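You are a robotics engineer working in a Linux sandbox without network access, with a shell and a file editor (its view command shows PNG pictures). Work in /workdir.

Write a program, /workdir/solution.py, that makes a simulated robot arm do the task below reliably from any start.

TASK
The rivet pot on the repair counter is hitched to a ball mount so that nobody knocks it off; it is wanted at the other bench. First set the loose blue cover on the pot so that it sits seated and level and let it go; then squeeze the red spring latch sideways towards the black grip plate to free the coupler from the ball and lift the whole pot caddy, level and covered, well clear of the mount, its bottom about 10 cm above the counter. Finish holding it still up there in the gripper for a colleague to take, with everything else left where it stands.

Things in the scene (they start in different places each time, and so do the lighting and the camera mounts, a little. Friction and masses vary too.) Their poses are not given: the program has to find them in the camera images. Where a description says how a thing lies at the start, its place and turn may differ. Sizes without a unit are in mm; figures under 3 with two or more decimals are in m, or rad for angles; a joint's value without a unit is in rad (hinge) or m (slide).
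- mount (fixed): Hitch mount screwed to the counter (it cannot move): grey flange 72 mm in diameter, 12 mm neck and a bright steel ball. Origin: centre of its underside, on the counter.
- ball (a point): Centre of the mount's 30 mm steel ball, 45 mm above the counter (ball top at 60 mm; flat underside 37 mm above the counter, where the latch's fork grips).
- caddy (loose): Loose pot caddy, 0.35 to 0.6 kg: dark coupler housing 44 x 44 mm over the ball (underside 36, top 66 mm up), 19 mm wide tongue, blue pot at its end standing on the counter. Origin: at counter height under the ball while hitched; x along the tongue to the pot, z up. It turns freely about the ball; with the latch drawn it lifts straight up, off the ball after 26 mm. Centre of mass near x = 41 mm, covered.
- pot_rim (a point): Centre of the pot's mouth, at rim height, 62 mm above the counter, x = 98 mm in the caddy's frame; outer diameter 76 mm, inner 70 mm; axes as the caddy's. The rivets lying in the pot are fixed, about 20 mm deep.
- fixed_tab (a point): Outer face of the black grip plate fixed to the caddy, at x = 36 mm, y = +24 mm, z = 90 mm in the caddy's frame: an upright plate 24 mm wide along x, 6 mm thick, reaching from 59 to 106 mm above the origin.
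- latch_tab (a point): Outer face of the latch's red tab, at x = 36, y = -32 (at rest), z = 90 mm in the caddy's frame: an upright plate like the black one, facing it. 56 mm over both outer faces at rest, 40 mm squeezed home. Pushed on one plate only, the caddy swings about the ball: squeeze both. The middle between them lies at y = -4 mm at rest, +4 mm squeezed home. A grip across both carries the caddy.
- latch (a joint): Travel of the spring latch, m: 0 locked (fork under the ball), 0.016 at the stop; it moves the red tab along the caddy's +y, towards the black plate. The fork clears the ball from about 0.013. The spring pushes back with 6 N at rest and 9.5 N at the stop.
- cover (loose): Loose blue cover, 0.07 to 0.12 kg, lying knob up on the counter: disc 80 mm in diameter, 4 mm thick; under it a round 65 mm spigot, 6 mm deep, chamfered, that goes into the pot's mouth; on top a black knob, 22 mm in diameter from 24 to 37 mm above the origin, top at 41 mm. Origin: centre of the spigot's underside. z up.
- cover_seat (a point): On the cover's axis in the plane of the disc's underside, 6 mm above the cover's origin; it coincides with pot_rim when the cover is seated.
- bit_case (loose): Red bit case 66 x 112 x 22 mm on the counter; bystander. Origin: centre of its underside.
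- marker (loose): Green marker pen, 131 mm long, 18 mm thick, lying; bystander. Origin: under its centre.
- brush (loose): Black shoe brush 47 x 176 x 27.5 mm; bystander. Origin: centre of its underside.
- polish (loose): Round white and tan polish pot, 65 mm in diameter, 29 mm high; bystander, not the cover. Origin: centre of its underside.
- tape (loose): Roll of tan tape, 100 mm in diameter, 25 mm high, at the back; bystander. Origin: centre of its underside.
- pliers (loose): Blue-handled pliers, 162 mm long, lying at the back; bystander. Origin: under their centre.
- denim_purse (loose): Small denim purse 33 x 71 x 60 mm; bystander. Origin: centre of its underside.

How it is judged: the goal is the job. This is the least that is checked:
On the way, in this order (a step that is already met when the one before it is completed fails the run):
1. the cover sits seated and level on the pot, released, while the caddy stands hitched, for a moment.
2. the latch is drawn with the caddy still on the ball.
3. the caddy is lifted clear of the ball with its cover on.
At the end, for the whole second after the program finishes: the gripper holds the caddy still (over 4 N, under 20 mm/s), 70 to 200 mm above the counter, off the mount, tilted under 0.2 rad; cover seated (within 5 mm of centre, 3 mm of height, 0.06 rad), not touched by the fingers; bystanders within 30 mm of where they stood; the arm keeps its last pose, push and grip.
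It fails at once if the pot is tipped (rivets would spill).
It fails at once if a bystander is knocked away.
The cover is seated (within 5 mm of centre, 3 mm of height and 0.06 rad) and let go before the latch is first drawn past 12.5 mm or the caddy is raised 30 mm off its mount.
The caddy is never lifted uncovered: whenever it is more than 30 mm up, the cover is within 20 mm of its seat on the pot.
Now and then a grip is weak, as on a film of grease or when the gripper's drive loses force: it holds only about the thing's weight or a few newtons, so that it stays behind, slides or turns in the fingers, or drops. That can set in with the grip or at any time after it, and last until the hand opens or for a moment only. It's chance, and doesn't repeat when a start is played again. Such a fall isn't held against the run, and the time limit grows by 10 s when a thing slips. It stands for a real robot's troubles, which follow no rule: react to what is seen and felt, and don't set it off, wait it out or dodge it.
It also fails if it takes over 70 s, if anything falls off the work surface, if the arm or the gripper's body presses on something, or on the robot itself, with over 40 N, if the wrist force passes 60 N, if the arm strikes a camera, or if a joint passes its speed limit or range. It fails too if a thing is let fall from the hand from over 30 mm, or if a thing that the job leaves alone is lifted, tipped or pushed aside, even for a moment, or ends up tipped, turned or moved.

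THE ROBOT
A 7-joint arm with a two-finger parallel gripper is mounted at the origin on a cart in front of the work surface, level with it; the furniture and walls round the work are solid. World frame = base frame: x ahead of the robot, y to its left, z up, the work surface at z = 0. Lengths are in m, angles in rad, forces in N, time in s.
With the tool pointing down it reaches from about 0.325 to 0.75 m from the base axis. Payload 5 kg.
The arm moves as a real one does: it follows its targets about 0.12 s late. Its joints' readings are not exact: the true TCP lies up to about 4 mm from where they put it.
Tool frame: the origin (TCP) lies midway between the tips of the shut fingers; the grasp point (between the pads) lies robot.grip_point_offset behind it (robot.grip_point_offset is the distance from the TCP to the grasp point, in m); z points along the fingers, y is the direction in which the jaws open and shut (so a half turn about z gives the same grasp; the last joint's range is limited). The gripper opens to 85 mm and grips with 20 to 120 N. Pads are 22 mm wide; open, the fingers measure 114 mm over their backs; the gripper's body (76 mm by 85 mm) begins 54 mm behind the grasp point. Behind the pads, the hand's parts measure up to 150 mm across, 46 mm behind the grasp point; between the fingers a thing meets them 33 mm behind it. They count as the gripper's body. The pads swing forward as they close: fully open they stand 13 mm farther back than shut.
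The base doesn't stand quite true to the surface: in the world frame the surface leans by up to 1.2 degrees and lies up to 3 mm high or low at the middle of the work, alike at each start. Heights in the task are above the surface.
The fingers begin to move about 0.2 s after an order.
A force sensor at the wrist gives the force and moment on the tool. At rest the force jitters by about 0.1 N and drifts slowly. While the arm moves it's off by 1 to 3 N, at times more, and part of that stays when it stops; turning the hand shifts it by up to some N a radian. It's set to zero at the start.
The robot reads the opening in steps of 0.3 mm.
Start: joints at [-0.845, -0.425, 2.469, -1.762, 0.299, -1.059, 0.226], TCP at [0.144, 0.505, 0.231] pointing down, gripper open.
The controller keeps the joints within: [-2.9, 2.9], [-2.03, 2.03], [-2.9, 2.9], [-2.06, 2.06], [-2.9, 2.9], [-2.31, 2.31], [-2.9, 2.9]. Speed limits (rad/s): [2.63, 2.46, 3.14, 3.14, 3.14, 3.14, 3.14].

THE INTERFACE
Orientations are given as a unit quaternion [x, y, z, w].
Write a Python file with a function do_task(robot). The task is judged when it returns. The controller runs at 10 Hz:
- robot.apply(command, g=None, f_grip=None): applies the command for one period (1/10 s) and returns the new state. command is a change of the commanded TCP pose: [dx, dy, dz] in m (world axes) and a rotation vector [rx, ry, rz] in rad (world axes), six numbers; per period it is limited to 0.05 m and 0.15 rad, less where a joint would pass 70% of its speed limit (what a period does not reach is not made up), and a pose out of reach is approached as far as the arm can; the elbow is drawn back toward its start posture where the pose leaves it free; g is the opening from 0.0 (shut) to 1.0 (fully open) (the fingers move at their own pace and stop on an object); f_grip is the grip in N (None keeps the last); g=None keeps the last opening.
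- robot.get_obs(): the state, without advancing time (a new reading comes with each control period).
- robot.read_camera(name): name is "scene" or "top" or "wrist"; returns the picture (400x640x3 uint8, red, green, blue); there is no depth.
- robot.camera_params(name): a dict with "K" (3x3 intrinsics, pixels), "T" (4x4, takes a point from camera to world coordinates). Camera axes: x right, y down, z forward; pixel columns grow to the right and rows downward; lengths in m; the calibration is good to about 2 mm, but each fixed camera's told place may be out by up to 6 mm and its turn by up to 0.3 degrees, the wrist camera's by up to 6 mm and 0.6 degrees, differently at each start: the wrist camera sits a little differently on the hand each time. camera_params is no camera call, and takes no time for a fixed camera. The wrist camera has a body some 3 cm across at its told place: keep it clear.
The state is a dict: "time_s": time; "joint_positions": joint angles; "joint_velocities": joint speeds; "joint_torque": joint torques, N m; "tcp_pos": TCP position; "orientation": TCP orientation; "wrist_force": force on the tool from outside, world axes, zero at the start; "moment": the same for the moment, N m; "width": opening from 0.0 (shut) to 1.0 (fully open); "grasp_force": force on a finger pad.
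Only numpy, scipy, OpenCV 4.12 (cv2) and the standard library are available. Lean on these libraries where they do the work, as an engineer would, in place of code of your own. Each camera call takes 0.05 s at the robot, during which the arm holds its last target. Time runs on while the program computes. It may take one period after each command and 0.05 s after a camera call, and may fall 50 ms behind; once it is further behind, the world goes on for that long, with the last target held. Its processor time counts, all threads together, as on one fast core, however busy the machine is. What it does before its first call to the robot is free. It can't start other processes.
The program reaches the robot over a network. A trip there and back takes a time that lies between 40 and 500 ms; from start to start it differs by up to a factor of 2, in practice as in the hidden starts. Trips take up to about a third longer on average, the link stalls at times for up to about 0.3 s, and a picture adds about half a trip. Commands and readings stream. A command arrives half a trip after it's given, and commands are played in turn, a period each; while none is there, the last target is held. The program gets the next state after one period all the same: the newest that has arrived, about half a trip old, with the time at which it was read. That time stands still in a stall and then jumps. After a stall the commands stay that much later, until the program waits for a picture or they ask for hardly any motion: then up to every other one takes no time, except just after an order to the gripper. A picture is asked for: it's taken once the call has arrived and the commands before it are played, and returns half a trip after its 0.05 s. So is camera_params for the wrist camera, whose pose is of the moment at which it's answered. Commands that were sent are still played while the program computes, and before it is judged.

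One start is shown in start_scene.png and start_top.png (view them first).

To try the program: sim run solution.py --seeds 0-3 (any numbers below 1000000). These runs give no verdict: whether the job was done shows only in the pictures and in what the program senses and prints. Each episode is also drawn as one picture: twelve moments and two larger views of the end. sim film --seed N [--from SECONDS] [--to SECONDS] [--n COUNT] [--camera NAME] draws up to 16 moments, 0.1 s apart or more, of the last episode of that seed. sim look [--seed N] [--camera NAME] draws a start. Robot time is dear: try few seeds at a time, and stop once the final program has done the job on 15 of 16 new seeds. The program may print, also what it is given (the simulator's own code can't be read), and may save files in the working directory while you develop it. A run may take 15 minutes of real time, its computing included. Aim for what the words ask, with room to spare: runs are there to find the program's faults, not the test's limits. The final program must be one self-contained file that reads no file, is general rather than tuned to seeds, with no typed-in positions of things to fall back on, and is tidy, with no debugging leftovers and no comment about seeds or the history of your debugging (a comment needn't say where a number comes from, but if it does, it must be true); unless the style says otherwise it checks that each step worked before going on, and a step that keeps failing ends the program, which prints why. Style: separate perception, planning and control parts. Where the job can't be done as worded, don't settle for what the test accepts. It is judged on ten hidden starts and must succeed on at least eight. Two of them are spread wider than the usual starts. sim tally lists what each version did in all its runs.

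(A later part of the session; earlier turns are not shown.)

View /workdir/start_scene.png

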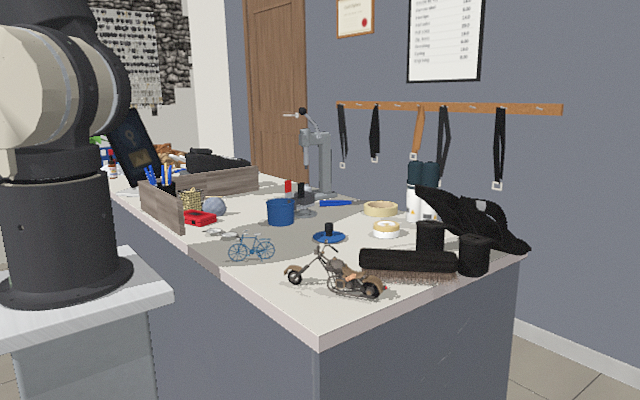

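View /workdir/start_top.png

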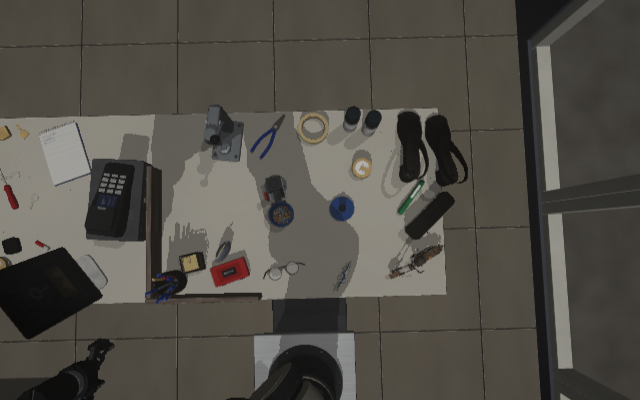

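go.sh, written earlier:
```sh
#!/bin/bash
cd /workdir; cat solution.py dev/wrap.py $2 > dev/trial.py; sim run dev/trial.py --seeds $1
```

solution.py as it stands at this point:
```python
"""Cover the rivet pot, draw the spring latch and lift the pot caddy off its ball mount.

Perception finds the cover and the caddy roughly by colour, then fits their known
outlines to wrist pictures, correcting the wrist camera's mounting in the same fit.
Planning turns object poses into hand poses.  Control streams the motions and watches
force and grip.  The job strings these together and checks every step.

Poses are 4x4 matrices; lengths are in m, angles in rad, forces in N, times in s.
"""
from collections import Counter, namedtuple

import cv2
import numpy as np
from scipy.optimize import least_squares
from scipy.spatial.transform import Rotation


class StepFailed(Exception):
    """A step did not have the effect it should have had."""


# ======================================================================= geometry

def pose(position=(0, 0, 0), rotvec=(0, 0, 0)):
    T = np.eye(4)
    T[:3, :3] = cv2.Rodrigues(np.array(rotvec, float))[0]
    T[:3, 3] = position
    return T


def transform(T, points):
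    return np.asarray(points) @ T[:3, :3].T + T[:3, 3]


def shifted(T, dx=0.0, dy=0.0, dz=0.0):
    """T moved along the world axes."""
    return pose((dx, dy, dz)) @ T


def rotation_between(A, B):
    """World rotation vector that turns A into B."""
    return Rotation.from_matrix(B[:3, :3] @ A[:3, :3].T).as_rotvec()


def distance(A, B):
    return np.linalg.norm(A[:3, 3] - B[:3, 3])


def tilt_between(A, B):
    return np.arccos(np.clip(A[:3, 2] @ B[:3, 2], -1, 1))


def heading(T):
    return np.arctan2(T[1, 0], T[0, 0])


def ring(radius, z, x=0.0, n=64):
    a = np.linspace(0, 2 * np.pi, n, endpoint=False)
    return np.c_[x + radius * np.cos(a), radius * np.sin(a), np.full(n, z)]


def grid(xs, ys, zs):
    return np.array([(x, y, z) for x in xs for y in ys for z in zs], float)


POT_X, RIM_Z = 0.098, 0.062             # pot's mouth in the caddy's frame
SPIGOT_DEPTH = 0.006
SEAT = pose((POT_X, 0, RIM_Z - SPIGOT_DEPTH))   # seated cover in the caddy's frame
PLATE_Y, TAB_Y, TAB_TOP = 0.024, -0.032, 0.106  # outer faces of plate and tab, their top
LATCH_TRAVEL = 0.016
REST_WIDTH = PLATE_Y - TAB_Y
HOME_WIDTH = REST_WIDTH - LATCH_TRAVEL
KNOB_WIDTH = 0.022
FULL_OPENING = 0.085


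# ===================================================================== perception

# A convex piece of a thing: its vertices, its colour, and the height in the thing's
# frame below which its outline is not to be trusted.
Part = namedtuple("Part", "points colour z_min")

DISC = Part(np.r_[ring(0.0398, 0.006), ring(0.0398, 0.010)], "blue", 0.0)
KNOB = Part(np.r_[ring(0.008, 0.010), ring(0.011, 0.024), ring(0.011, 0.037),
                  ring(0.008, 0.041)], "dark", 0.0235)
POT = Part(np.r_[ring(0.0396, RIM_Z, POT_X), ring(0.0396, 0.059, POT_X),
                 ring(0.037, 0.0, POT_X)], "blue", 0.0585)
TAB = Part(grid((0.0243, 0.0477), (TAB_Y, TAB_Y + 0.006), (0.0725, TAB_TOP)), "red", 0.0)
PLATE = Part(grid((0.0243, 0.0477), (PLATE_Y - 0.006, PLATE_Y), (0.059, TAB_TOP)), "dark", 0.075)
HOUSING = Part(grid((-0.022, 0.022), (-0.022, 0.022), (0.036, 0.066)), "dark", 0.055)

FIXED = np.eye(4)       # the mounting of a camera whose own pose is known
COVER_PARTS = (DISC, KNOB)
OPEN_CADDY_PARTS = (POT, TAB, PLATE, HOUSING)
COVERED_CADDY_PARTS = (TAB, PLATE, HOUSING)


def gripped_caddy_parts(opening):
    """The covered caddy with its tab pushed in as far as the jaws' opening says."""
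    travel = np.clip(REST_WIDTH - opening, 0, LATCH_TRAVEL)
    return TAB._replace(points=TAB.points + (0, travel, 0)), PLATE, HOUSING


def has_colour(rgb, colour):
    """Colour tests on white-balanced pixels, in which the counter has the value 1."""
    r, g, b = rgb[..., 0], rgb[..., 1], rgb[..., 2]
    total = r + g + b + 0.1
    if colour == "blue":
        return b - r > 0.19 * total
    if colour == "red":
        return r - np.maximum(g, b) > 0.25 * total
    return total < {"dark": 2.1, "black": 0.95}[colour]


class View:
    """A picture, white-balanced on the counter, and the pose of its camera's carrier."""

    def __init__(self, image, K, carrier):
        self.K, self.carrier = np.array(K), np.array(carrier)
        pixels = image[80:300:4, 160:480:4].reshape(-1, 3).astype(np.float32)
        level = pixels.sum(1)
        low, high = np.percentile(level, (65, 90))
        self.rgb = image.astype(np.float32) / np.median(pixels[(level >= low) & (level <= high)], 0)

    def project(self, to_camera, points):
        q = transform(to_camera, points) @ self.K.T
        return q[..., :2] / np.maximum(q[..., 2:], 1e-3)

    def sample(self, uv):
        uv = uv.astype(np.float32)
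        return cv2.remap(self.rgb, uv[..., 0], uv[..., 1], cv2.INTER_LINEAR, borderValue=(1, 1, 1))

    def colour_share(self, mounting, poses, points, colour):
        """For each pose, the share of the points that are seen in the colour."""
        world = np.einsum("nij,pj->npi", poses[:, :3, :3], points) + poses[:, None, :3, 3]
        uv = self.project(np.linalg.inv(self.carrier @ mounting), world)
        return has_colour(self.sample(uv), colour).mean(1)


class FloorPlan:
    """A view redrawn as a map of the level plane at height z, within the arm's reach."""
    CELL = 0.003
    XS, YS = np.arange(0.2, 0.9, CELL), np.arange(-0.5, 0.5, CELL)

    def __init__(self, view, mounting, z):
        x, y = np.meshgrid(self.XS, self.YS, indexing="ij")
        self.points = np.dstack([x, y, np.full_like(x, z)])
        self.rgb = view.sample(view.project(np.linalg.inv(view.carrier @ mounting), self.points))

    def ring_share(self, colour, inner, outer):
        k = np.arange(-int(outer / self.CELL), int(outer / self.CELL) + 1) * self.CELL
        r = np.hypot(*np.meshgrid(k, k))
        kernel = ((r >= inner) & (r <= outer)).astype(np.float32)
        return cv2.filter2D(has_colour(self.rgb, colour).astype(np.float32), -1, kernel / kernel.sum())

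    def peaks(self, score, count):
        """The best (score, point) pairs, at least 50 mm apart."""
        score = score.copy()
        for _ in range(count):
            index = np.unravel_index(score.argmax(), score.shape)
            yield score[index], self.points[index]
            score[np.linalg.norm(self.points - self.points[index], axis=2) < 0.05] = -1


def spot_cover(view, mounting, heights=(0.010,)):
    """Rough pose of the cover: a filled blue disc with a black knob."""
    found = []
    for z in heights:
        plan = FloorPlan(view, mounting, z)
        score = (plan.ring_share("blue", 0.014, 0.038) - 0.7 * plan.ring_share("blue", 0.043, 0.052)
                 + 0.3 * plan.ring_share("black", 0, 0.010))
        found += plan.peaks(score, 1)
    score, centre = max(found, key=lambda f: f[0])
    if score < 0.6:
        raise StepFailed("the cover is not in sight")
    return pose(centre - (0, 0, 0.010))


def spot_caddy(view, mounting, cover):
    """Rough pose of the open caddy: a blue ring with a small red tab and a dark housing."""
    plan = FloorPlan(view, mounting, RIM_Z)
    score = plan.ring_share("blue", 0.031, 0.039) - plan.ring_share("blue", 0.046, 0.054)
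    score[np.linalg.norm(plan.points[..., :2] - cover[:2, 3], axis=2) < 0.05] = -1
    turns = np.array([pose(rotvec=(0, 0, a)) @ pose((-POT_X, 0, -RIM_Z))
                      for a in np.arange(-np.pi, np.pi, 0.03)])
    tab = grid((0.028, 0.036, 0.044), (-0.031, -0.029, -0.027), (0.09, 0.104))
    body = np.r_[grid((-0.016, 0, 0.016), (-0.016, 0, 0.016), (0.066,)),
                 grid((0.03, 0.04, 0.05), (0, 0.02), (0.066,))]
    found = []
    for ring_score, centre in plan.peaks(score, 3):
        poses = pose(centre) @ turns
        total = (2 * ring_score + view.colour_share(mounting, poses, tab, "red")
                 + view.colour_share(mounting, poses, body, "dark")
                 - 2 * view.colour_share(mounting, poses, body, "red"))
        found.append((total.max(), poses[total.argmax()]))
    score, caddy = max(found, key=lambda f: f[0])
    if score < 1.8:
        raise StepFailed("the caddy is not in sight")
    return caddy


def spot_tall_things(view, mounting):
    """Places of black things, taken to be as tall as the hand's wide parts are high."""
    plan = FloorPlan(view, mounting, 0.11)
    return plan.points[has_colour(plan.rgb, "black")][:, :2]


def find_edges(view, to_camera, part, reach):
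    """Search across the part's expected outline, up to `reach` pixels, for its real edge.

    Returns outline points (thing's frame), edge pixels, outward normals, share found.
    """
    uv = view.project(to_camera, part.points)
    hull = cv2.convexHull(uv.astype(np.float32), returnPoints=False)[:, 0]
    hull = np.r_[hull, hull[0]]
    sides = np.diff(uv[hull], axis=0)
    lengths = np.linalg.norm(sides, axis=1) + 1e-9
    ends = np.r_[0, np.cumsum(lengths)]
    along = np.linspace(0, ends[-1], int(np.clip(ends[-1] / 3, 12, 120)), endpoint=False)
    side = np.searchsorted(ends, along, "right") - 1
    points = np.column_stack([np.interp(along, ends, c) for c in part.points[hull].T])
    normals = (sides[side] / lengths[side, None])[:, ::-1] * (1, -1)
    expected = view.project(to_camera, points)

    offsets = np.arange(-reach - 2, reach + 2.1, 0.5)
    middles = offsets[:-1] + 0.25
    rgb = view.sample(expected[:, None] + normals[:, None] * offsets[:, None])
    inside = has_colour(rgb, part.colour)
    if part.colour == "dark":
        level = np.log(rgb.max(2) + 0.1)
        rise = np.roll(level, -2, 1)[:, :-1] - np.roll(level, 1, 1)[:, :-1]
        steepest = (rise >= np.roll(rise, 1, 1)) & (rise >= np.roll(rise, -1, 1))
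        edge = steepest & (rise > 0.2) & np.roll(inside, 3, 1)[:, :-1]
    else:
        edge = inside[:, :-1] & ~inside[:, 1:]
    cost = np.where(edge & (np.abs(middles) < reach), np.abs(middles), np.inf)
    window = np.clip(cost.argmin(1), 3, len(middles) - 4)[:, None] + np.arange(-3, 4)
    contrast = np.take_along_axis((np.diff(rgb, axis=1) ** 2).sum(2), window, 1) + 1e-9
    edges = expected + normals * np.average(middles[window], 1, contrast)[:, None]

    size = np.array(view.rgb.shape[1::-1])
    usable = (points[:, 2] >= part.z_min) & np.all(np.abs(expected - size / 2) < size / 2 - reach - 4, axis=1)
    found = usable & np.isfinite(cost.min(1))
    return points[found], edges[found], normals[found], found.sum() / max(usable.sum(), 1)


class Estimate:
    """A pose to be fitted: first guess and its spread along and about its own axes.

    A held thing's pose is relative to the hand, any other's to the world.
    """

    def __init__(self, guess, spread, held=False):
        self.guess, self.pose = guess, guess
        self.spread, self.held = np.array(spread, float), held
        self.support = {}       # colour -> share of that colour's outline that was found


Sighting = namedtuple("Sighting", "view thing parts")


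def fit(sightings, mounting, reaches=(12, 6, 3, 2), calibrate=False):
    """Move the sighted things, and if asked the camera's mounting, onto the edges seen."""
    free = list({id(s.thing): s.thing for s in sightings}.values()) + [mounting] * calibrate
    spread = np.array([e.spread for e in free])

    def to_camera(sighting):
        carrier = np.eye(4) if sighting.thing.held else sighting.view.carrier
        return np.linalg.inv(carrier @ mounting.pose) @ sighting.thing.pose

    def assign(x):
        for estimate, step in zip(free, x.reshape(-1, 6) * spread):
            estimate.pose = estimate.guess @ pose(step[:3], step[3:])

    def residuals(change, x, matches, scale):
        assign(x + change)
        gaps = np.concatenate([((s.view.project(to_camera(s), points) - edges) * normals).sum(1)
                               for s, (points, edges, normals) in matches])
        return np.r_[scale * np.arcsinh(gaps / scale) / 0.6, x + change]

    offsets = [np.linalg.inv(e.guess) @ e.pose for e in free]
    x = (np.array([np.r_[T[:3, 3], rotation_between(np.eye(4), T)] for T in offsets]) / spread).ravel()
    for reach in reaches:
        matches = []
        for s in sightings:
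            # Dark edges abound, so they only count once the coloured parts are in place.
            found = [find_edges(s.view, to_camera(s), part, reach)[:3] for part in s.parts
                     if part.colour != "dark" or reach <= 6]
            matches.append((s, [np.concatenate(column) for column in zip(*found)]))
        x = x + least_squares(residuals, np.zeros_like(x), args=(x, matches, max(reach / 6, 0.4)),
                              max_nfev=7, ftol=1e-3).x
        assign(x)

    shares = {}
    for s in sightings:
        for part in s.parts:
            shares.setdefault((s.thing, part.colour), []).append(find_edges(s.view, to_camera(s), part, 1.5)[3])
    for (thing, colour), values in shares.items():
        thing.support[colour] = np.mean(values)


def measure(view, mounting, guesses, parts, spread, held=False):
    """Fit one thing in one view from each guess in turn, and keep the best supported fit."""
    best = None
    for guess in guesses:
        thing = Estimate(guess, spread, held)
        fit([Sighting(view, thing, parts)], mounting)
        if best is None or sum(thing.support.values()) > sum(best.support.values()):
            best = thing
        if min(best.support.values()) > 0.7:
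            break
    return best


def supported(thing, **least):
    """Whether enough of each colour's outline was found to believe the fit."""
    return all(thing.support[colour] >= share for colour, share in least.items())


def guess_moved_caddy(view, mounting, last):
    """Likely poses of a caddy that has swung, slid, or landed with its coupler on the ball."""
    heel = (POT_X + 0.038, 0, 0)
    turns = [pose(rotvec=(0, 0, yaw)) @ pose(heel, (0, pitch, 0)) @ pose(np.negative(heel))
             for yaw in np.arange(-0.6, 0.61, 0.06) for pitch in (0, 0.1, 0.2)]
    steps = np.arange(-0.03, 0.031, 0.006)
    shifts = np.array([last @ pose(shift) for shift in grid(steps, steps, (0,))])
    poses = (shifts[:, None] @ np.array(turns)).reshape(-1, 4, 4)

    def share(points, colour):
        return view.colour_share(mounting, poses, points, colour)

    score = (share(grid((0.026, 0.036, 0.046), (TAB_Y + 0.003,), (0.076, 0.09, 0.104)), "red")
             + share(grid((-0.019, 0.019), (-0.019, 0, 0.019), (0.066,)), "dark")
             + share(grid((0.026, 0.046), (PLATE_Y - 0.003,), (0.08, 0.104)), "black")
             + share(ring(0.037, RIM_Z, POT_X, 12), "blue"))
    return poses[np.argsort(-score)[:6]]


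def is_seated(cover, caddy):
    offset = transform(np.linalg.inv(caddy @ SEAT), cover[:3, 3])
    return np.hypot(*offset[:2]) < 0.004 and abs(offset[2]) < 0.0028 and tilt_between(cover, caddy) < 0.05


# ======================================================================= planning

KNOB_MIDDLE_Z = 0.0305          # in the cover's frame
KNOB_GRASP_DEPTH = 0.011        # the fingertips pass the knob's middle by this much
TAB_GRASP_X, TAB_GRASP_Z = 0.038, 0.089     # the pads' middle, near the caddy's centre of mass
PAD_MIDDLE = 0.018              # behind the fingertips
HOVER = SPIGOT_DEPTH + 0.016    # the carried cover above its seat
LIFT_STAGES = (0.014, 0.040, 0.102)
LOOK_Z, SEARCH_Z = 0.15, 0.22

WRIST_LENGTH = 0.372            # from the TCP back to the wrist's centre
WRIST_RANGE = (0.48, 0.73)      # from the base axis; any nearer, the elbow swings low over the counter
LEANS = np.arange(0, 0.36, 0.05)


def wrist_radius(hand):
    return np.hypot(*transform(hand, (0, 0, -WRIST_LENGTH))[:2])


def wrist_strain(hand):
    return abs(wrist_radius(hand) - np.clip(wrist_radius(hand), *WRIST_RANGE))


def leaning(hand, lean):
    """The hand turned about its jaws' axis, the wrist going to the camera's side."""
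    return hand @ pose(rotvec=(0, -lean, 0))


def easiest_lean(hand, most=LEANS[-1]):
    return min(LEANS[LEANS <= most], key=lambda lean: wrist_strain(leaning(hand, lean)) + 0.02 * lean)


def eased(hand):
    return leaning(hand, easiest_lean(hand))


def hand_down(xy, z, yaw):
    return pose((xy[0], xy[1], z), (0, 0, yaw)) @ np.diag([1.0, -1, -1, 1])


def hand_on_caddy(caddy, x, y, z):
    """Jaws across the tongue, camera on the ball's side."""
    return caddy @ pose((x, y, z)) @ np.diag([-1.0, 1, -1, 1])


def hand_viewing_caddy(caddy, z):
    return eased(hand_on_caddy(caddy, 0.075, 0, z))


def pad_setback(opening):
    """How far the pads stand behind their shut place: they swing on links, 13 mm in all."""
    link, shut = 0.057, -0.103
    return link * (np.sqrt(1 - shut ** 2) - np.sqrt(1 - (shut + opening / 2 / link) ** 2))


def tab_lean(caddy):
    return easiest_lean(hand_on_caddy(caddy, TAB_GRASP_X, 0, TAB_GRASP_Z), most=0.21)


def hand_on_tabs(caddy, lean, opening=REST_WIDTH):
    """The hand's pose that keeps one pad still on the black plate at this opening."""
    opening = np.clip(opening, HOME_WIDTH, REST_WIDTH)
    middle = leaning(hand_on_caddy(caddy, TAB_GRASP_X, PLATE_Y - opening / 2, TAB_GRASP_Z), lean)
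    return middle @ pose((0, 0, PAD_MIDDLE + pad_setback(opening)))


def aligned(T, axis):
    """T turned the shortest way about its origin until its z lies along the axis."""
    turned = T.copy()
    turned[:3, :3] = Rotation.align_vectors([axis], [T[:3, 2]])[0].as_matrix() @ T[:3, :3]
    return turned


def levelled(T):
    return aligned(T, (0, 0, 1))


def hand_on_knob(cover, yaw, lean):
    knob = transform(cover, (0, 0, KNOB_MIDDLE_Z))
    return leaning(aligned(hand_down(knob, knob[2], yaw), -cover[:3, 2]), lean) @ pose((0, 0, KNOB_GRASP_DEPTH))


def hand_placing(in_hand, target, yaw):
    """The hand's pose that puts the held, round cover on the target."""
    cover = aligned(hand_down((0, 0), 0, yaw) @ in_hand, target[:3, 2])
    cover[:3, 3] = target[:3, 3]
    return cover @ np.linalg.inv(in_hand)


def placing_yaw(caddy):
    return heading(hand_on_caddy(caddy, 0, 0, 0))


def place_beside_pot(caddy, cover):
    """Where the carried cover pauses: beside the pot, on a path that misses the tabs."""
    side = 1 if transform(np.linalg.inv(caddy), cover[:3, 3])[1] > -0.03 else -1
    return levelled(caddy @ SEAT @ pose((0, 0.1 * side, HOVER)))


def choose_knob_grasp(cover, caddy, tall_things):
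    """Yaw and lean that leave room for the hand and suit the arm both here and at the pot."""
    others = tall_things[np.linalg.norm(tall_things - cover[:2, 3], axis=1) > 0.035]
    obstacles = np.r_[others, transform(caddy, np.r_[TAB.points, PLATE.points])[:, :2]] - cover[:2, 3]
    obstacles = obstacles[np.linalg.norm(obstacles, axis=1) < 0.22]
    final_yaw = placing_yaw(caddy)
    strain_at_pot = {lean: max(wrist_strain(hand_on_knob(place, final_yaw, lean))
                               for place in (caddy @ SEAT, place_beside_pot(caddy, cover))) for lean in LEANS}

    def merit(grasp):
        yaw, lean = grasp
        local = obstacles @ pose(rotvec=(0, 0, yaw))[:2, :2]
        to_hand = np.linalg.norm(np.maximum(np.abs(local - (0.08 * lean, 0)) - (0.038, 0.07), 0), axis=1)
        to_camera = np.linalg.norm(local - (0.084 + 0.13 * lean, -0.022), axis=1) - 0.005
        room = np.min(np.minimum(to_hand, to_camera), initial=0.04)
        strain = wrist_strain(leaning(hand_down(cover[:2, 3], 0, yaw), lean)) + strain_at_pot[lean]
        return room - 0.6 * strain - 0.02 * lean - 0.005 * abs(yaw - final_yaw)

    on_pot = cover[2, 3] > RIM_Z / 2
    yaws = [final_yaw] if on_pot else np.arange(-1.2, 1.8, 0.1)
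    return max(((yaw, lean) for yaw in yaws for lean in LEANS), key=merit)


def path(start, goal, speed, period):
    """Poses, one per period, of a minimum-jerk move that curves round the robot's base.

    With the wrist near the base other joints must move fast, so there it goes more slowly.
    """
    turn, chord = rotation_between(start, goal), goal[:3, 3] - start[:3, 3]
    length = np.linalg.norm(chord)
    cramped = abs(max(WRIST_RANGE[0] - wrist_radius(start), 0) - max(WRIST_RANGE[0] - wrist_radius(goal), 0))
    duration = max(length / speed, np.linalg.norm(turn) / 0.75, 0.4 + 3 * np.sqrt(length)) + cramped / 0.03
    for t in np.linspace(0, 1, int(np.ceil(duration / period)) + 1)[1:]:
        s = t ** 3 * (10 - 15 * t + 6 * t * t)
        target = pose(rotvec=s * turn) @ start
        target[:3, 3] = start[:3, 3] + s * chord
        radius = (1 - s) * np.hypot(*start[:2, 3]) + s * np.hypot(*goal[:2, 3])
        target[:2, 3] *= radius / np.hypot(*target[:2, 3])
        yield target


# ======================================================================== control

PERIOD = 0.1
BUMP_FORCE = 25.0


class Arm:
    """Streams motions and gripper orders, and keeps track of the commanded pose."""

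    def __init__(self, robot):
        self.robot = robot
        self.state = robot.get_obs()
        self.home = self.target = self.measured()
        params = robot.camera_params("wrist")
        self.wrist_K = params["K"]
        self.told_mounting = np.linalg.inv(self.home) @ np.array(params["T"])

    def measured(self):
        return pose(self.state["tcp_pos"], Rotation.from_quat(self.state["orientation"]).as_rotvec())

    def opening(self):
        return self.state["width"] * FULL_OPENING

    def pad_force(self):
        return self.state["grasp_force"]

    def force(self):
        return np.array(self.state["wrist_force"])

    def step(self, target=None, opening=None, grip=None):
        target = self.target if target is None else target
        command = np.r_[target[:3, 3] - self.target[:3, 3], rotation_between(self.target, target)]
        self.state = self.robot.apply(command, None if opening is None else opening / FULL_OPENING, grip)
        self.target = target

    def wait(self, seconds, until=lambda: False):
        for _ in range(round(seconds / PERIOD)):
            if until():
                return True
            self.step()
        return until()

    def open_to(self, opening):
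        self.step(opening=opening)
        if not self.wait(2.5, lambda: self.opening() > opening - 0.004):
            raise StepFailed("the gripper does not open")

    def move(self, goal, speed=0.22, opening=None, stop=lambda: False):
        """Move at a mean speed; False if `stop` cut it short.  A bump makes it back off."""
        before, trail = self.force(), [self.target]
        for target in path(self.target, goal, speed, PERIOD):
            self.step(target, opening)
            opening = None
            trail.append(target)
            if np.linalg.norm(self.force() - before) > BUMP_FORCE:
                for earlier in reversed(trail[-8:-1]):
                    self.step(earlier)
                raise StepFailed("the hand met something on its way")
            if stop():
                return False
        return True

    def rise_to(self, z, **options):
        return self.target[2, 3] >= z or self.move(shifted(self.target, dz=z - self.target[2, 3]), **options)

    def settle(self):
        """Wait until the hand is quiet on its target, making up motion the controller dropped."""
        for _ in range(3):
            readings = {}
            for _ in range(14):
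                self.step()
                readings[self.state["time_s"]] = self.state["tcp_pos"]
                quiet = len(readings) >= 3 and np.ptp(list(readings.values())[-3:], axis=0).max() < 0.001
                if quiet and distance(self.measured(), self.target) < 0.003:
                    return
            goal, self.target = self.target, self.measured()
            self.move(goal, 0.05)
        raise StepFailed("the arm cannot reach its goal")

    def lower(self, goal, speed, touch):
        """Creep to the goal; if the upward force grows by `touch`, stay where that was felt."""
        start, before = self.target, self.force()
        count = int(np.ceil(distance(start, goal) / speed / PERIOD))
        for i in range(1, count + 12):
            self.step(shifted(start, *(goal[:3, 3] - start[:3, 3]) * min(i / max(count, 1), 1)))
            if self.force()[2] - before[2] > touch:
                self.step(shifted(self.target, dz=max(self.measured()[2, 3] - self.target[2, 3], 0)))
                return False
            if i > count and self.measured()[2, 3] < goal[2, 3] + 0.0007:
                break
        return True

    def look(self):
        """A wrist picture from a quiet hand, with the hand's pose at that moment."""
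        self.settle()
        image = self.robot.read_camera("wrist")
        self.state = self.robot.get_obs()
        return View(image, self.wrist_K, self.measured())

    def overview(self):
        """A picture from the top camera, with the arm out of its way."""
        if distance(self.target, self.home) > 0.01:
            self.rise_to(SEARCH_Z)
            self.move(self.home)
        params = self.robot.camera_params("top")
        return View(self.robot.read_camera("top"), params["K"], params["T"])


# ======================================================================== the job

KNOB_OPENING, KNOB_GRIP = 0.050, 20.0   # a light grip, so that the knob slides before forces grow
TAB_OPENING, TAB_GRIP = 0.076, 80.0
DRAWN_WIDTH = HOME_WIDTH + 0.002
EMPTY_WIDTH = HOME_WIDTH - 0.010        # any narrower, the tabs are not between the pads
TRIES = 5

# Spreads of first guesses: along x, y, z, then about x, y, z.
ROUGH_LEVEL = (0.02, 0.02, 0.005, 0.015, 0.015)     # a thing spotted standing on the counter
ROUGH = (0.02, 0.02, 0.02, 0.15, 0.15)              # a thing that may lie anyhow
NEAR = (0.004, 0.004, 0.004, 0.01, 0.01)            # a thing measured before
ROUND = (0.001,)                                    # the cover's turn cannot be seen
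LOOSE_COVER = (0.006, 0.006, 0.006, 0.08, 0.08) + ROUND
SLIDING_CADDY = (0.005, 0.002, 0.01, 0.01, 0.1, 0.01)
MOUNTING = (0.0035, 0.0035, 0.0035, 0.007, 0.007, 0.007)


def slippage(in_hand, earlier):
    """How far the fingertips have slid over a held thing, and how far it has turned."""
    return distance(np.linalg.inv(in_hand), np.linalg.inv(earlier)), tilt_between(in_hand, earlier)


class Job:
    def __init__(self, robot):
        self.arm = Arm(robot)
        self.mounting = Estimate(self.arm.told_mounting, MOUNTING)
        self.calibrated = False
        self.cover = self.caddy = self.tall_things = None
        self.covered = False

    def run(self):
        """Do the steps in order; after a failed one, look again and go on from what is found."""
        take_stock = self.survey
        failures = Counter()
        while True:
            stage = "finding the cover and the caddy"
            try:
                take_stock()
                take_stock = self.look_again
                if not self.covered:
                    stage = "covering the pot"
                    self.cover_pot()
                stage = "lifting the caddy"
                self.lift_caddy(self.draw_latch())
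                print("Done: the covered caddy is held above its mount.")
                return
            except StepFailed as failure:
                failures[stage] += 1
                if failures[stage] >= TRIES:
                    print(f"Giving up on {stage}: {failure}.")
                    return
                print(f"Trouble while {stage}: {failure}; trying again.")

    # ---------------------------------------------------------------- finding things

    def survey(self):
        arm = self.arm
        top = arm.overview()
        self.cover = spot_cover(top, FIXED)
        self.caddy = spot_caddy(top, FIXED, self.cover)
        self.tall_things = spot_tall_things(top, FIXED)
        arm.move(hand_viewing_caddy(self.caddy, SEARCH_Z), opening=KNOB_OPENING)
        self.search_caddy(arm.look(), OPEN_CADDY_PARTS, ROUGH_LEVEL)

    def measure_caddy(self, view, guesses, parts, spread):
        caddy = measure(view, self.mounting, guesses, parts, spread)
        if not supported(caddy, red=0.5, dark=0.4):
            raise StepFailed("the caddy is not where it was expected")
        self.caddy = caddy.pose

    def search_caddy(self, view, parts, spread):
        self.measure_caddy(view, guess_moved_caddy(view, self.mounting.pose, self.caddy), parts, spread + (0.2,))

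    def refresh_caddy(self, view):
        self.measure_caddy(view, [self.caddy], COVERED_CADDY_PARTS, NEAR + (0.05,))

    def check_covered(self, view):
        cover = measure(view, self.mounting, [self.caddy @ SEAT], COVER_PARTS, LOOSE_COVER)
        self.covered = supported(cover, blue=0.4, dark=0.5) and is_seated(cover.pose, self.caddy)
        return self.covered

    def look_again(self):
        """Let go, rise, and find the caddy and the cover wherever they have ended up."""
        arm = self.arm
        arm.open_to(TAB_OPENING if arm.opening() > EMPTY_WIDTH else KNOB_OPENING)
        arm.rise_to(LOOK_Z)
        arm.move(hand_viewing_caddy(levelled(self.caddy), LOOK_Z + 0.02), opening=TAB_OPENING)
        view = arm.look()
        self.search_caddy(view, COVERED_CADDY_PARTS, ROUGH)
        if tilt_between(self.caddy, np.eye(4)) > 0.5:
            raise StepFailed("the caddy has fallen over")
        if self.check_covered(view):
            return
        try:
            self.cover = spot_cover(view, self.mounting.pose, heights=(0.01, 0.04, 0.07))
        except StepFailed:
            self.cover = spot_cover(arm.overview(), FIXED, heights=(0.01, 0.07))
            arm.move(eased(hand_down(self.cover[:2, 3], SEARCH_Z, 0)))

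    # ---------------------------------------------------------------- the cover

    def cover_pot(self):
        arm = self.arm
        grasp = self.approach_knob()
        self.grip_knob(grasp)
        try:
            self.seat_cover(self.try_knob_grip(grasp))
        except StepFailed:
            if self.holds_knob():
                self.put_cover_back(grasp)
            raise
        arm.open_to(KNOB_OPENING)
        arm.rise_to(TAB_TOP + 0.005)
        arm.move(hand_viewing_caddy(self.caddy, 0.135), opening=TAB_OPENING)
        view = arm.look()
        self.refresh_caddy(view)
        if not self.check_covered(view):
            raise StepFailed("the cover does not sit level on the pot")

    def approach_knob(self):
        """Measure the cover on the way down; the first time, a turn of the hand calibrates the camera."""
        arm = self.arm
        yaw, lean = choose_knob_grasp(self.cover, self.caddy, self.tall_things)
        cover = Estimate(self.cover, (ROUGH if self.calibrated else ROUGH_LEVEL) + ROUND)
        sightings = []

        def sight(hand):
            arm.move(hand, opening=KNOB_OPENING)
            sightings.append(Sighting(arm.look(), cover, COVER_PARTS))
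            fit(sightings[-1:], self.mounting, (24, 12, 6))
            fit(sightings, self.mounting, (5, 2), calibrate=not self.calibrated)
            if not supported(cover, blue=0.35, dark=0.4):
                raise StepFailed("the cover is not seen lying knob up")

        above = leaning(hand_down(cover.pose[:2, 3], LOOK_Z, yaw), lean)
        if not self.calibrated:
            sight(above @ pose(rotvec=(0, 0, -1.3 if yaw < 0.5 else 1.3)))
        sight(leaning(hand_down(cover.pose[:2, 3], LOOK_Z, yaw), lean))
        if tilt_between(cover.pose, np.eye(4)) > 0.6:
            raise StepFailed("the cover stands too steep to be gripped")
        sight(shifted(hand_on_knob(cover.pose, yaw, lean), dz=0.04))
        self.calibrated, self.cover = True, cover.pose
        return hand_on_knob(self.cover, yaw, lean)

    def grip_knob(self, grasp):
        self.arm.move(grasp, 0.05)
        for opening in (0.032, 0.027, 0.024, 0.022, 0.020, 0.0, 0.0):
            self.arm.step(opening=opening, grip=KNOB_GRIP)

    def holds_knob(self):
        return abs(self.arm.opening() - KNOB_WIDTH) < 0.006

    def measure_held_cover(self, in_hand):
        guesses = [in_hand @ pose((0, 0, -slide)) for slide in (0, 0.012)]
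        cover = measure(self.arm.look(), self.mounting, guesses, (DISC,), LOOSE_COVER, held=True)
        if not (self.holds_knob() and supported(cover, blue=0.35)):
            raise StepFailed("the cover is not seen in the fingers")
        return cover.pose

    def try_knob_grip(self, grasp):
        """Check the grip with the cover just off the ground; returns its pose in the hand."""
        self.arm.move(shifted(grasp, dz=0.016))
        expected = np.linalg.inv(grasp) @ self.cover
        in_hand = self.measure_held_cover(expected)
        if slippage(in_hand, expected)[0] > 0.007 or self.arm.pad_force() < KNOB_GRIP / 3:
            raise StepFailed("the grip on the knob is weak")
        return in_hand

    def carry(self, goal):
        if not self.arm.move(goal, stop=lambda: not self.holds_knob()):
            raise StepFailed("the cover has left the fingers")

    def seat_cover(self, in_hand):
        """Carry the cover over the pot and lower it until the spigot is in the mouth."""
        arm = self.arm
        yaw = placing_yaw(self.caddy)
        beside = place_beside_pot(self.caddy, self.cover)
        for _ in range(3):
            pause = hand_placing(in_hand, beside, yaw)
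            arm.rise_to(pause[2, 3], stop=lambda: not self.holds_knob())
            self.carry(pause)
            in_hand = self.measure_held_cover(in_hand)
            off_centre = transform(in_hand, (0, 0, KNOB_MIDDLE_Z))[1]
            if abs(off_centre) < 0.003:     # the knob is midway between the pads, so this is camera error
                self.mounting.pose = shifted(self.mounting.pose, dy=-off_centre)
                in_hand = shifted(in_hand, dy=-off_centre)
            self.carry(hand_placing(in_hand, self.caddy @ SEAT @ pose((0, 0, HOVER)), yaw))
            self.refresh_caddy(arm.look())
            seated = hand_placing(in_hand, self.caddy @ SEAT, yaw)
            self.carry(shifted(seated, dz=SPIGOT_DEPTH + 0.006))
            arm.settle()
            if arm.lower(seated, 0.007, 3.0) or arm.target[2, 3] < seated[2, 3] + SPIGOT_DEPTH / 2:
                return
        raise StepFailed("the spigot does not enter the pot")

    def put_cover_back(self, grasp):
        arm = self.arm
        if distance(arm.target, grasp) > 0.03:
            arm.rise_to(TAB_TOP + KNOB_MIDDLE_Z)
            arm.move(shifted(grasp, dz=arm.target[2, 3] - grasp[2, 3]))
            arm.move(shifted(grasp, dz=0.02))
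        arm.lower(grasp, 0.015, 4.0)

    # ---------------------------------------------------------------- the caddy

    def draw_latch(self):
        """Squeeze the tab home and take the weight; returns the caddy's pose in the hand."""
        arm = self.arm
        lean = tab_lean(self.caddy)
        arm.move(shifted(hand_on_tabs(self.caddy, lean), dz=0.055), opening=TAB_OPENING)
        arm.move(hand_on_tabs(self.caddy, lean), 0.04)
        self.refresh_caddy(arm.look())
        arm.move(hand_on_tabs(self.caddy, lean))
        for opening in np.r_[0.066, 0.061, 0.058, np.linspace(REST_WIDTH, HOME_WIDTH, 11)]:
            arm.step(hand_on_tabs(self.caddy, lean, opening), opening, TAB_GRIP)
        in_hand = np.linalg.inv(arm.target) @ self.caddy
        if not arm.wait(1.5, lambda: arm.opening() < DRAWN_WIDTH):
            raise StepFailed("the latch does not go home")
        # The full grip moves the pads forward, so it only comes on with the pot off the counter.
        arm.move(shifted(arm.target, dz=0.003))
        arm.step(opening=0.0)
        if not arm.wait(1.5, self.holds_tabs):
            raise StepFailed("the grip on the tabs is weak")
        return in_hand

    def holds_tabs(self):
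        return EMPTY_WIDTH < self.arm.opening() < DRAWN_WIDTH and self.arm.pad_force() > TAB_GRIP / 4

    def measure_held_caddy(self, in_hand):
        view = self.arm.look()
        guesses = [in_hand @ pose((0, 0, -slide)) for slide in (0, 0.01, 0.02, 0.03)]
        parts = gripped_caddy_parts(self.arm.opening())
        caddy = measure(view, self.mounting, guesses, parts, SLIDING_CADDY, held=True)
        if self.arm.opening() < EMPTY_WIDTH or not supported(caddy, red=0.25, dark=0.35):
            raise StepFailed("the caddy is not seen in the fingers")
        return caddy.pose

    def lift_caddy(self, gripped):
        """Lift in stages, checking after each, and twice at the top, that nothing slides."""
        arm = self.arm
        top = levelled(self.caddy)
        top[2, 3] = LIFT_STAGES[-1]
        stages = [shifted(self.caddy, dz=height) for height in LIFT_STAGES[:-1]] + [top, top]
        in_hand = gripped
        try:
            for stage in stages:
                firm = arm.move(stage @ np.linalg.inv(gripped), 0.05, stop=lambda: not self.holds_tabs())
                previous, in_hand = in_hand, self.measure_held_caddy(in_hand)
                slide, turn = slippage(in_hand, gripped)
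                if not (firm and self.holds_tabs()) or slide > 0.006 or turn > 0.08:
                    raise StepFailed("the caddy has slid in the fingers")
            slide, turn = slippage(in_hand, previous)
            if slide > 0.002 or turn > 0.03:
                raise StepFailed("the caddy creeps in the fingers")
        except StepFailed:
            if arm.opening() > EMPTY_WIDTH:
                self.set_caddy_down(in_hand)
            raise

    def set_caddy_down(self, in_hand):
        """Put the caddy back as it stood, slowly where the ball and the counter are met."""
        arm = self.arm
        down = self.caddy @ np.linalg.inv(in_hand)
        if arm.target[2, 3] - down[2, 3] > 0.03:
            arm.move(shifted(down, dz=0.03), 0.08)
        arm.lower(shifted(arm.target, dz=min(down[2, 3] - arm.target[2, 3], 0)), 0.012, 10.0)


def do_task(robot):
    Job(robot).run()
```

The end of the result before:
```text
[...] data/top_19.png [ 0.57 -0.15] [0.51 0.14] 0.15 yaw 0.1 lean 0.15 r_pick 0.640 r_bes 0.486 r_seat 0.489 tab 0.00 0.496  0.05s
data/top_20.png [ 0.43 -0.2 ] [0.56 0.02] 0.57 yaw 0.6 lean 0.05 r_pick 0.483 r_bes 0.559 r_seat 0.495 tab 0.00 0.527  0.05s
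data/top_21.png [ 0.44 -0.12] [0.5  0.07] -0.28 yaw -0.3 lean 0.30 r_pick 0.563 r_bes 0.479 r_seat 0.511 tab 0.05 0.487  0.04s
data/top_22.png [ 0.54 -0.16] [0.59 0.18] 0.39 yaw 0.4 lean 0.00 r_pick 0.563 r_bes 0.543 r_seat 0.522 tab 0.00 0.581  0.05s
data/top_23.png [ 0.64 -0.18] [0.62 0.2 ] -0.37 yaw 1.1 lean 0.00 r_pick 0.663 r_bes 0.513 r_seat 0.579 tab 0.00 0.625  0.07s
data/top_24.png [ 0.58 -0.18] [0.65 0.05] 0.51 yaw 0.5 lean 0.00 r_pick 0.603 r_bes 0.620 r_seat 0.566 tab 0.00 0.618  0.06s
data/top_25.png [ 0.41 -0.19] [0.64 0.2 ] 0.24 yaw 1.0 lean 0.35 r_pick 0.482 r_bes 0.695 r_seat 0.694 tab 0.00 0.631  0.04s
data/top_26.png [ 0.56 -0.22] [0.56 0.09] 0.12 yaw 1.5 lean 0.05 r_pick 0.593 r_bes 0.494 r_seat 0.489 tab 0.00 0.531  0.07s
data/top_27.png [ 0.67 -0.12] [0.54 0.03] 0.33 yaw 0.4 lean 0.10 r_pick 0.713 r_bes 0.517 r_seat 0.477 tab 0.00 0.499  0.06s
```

```bash
cd /workdir; sed -i 's/return room - 0.6 \* strain - 0.02 \* lean/return room - 0.8 * strain - 0.08 * lean/' solution.py; dev/go.sh 21; dev/go.sh 11
```

```text
seed 21: ran (49.69 s, 0.34 s of it while the program computed)
  peaks (forces smoothed over 0.04 s; joint_speed as a share of its limit): {'wrist_N': 30.66, 'joint_speed': 0.48}
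  printed:
      3.3 w50.0 g0 measure_caddy d [1.44 3.52 1.02] mm [  4.24  -7.   -63.49] mrad p [531.29  60.46   1.02] {'blue': 1.0, 'red': 1.0, 'dark': 0.9}
     10.1 w50.0 g0 knob [ 483.13 -142.13   -0.38] [1.85 6.76] yaw -0.3 HE d [0.79 1.12 0.43] mm [-1.96 -3.64 -3.16] mrad
     13.1 w20.7 g3 measure_held_cover d [ -0.15  -0.13 -16.32] mm [-5.69  0.44 -0.  ] mrad p [ 9.2   0.17 34.91] {'blue': 0.81}
     14.4 w21.3 g3 lower True [-0.2   0.01  0.12] [ 0.08  0.46 -0.27]
    Trouble while covering the pot: the grip on the knob is weak; trying again.
     18.9 w76.1 g0 measure_caddy d [ 1.8  -0.03 -0.5 ] mm [ 2.63 -0.52 -4.75] mrad p [529.55  60.94   0.53] {'red': 0.97, 'dark': 0.94}
     18.9 w76.1 g0 check_covered d [ 0.61  0.23 -4.29] mm [-10.05  34.84   0.  ] mrad p [434.69  86.47  52.97] {'blue': 0.93, 'dark': 0.05}
     23.2 w50.0 g0 knob [ 483.14 -142.38    0.03] [-2.36  9.3 ] yaw -0.3 HE d [0.79 1.12 0.43] mm [-1.96 -3.64 -3.16] mrad
     26.1 w20.7 g20 measure_held_cover d [-0.52 -0.01 -1.01] mm [-1.2  -1.24 -0.  ] mrad p [ 5.77  0.17 19.98] {'blue': 0.74}
     29.4 w20.4 g22 measure_held_cover d [ 0.52 -0.21 -6.73] mm [-4.98 -7.29  0.  ] mrad p [ 7.67  0.22 26.46] {'blue': 0.75}
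     31.2 w20.4 g22 measure_caddy d [-0.15 -1.03 -1.26] mm [-9.5   0.82 -3.15] mrad p [529.94  61.89  -0.73] {'red': 0.95, 'dark': 0.93}
     34.3 w20.4 g25 lower False [-0.01  0.12  0.43] [ 1.91  4.94 32.08]
     37.3 w76.1 g0 measure_caddy d [0.29 0.11 0.84] mm [-0.16 -2.32  1.33] mrad p [529.64  61.85   0.11] {'red': 1.0, 'dark': 0.9}
     37.3 w76.1 g0 check_covered d [-0.57 -0.2   0.36] mm [ 9.69 17.9  -0.  ] mrad p [436.06  87.13  57.34] {'blue': 0.93, 'dark': 1.0}
     40.1 w76.1 g0 measure_caddy d [ 0.74 -0.53 -0.8 ] mm [-2.64 -2.29 -3.19] mrad p [529.05  62.56  -0.68] {'red': 0.9, 'dark': 0.84}
     44.4 w36.3 g83 measure_held_caddy d [-0.04 -0.6  -3.55] mm [ 5.58 10.88 -8.15] mrad p [38.04 -4.6  73.07] {'red': 0.68, 'dark': 0.72}
     45.8 w36.3 g83 measure_held_caddy d [-0.49  1.01  1.78] mm [ 7.53 -0.36 -2.54] mrad p [38.49 -3.59 71.28] {'red': 0.74, 'dark': 0.72}
     47.5 w36.3 g83 measure_held_caddy d [-0.25  0.01 -0.05] mm [ 0.12  2.89 -1.19] mrad p [38.75 -3.58 71.32] {'red': 0.75, 'dark': 0.7}
     48.4 w36.3 g83 measure_held_caddy d [0.23 0.26 0.48] mm [ 1.7  -3.12 -0.79] mrad p [38.51 -3.33 70.85] {'red': 0.74, 'dark': 0.7}
    Done: the covered caddy is held above its mount.
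    data/run_2257215.pkl q [-2.7  -0.92  2.18 -2.01  0.3  -1.17 -1.06] [-0.85 -0.43  2.79 -1.62  0.6  -0.63  0.59] cpu 2.067858223
seed 21 drawn, picture: /workdir/pics/film_7_21.png
1 run
seed 11: ran (32.4 s, 0.68 s of it while the program computed)
  peaks (forces smoothed over 0.04 s; joint_speed as a share of its limit): {'wrist_N': 9.57, 'joint_speed': 0.48}
  printed:
      3.3 w50.0 g0 measure_caddy d [ 2.2   3.56 -3.29] mm [  8.35  -6.22 -41.43] mrad p [602.87 115.95  -3.29] {'blue': 1.0, 'red': 0.96, 'dark': 0.91}
     10.5 w50.0 g0 knob [ 567.58 -261.38   -3.27] [5.33 0.28] yaw -0.1 HE d [ 0.64 -4.2  -3.14] mm [ 1.02 -8.89 -3.49] mrad
     13.4 w21.0 g3 measure_held_cover d [ -0.37  -0.63 -15.95] mm [-5.    1.97  0.01] mrad p [-0.3   0.66 35.45] {'blue': 0.81}
     14.7 w21.3 g3 lower True [-0.42 -0.01  0.05] [-0.41  0.11  0.13]
    Trouble while covering the pot: the grip on the knob is weak; trying again.
     19.5 w76.1 g0 measure_caddy d [ 0.89 -3.77  0.98] mm [-7.53  0.34 60.02] mrad p [608.87 118.61  -2.37] {'red': 1.0, 'dark': 0.87}
     19.5 w76.1 g0 check_covered d [ 0.75  0.07 -4.26] mm [17.18 16.29 -0.  ] mrad p [512.46 138.6   49.9 ] {'blue': 0.93, 'dark': 0.05}
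    Trouble while covering the pot: the cover is not seen lying knob up; trying again.
     22.9 w76.1 g0 measure_caddy d [0.56 0.56 0.32] mm [ 0.38 -9.6   3.17] mrad p [608.21 118.18  -2.05] {'red': 1.0, 'dark': 0.85}
     22.9 w76.1 g0 check_covered d [ 0.72 -0.42 -5.44] mm [18.01 31.32 -0.  ] mrad p [512.34 138.25  49.99] {'blue': 0.94, 'dark': 0.05}
    Trouble while covering the pot: the cover is not seen lying knob up; trying again.
     26.2 w76.1 g0 measure_caddy d [ 0.69 -0.19 -0.12] mm [-3.05 -6.85 -2.62] mrad p [607.58 118.5   -2.16] {'red': 1.0, 'dark': 0.83}
     26.2 w76.1 g0 check_covered d [ 0.37 -0.15 -6.15] mm [12.57 38.8  -0.  ] mrad p [512.36 138.27  49.83] {'blue': 0.94, 'dark': 0.1}
    Trouble while covering the pot: the cover is not seen lying knob up; trying again.
     29.5 w76.1 g0 measure_caddy d [ 0.16 -0.27 -0.29] mm [-1.    2.77 -1.26] mrad p [607.47 118.8   -2.45] {'red': 1.0, 'dark': 0.87}
     29.5 w76.1 g0 check_covered d [ 0.35  0.01 -5.91] mm [12.42 34.32 -0.  ] mrad p [512.12 138.52  49.52] {'blue': 0.94, 'dark': 0.05}
    Giving up on covering the pot: the cover is not seen lying knob up.
    data/run_2257977.pkl q [-2.88 -1.09  2.28 -1.8   0.24 -1.11 -1.45] [-0.85 -0.43  2.81 -1.4   0.77 -0.87  0.61] cpu 2.164757299
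seed 11 drawn, picture: /workdir/pics/film_8_11.png
1 run
```

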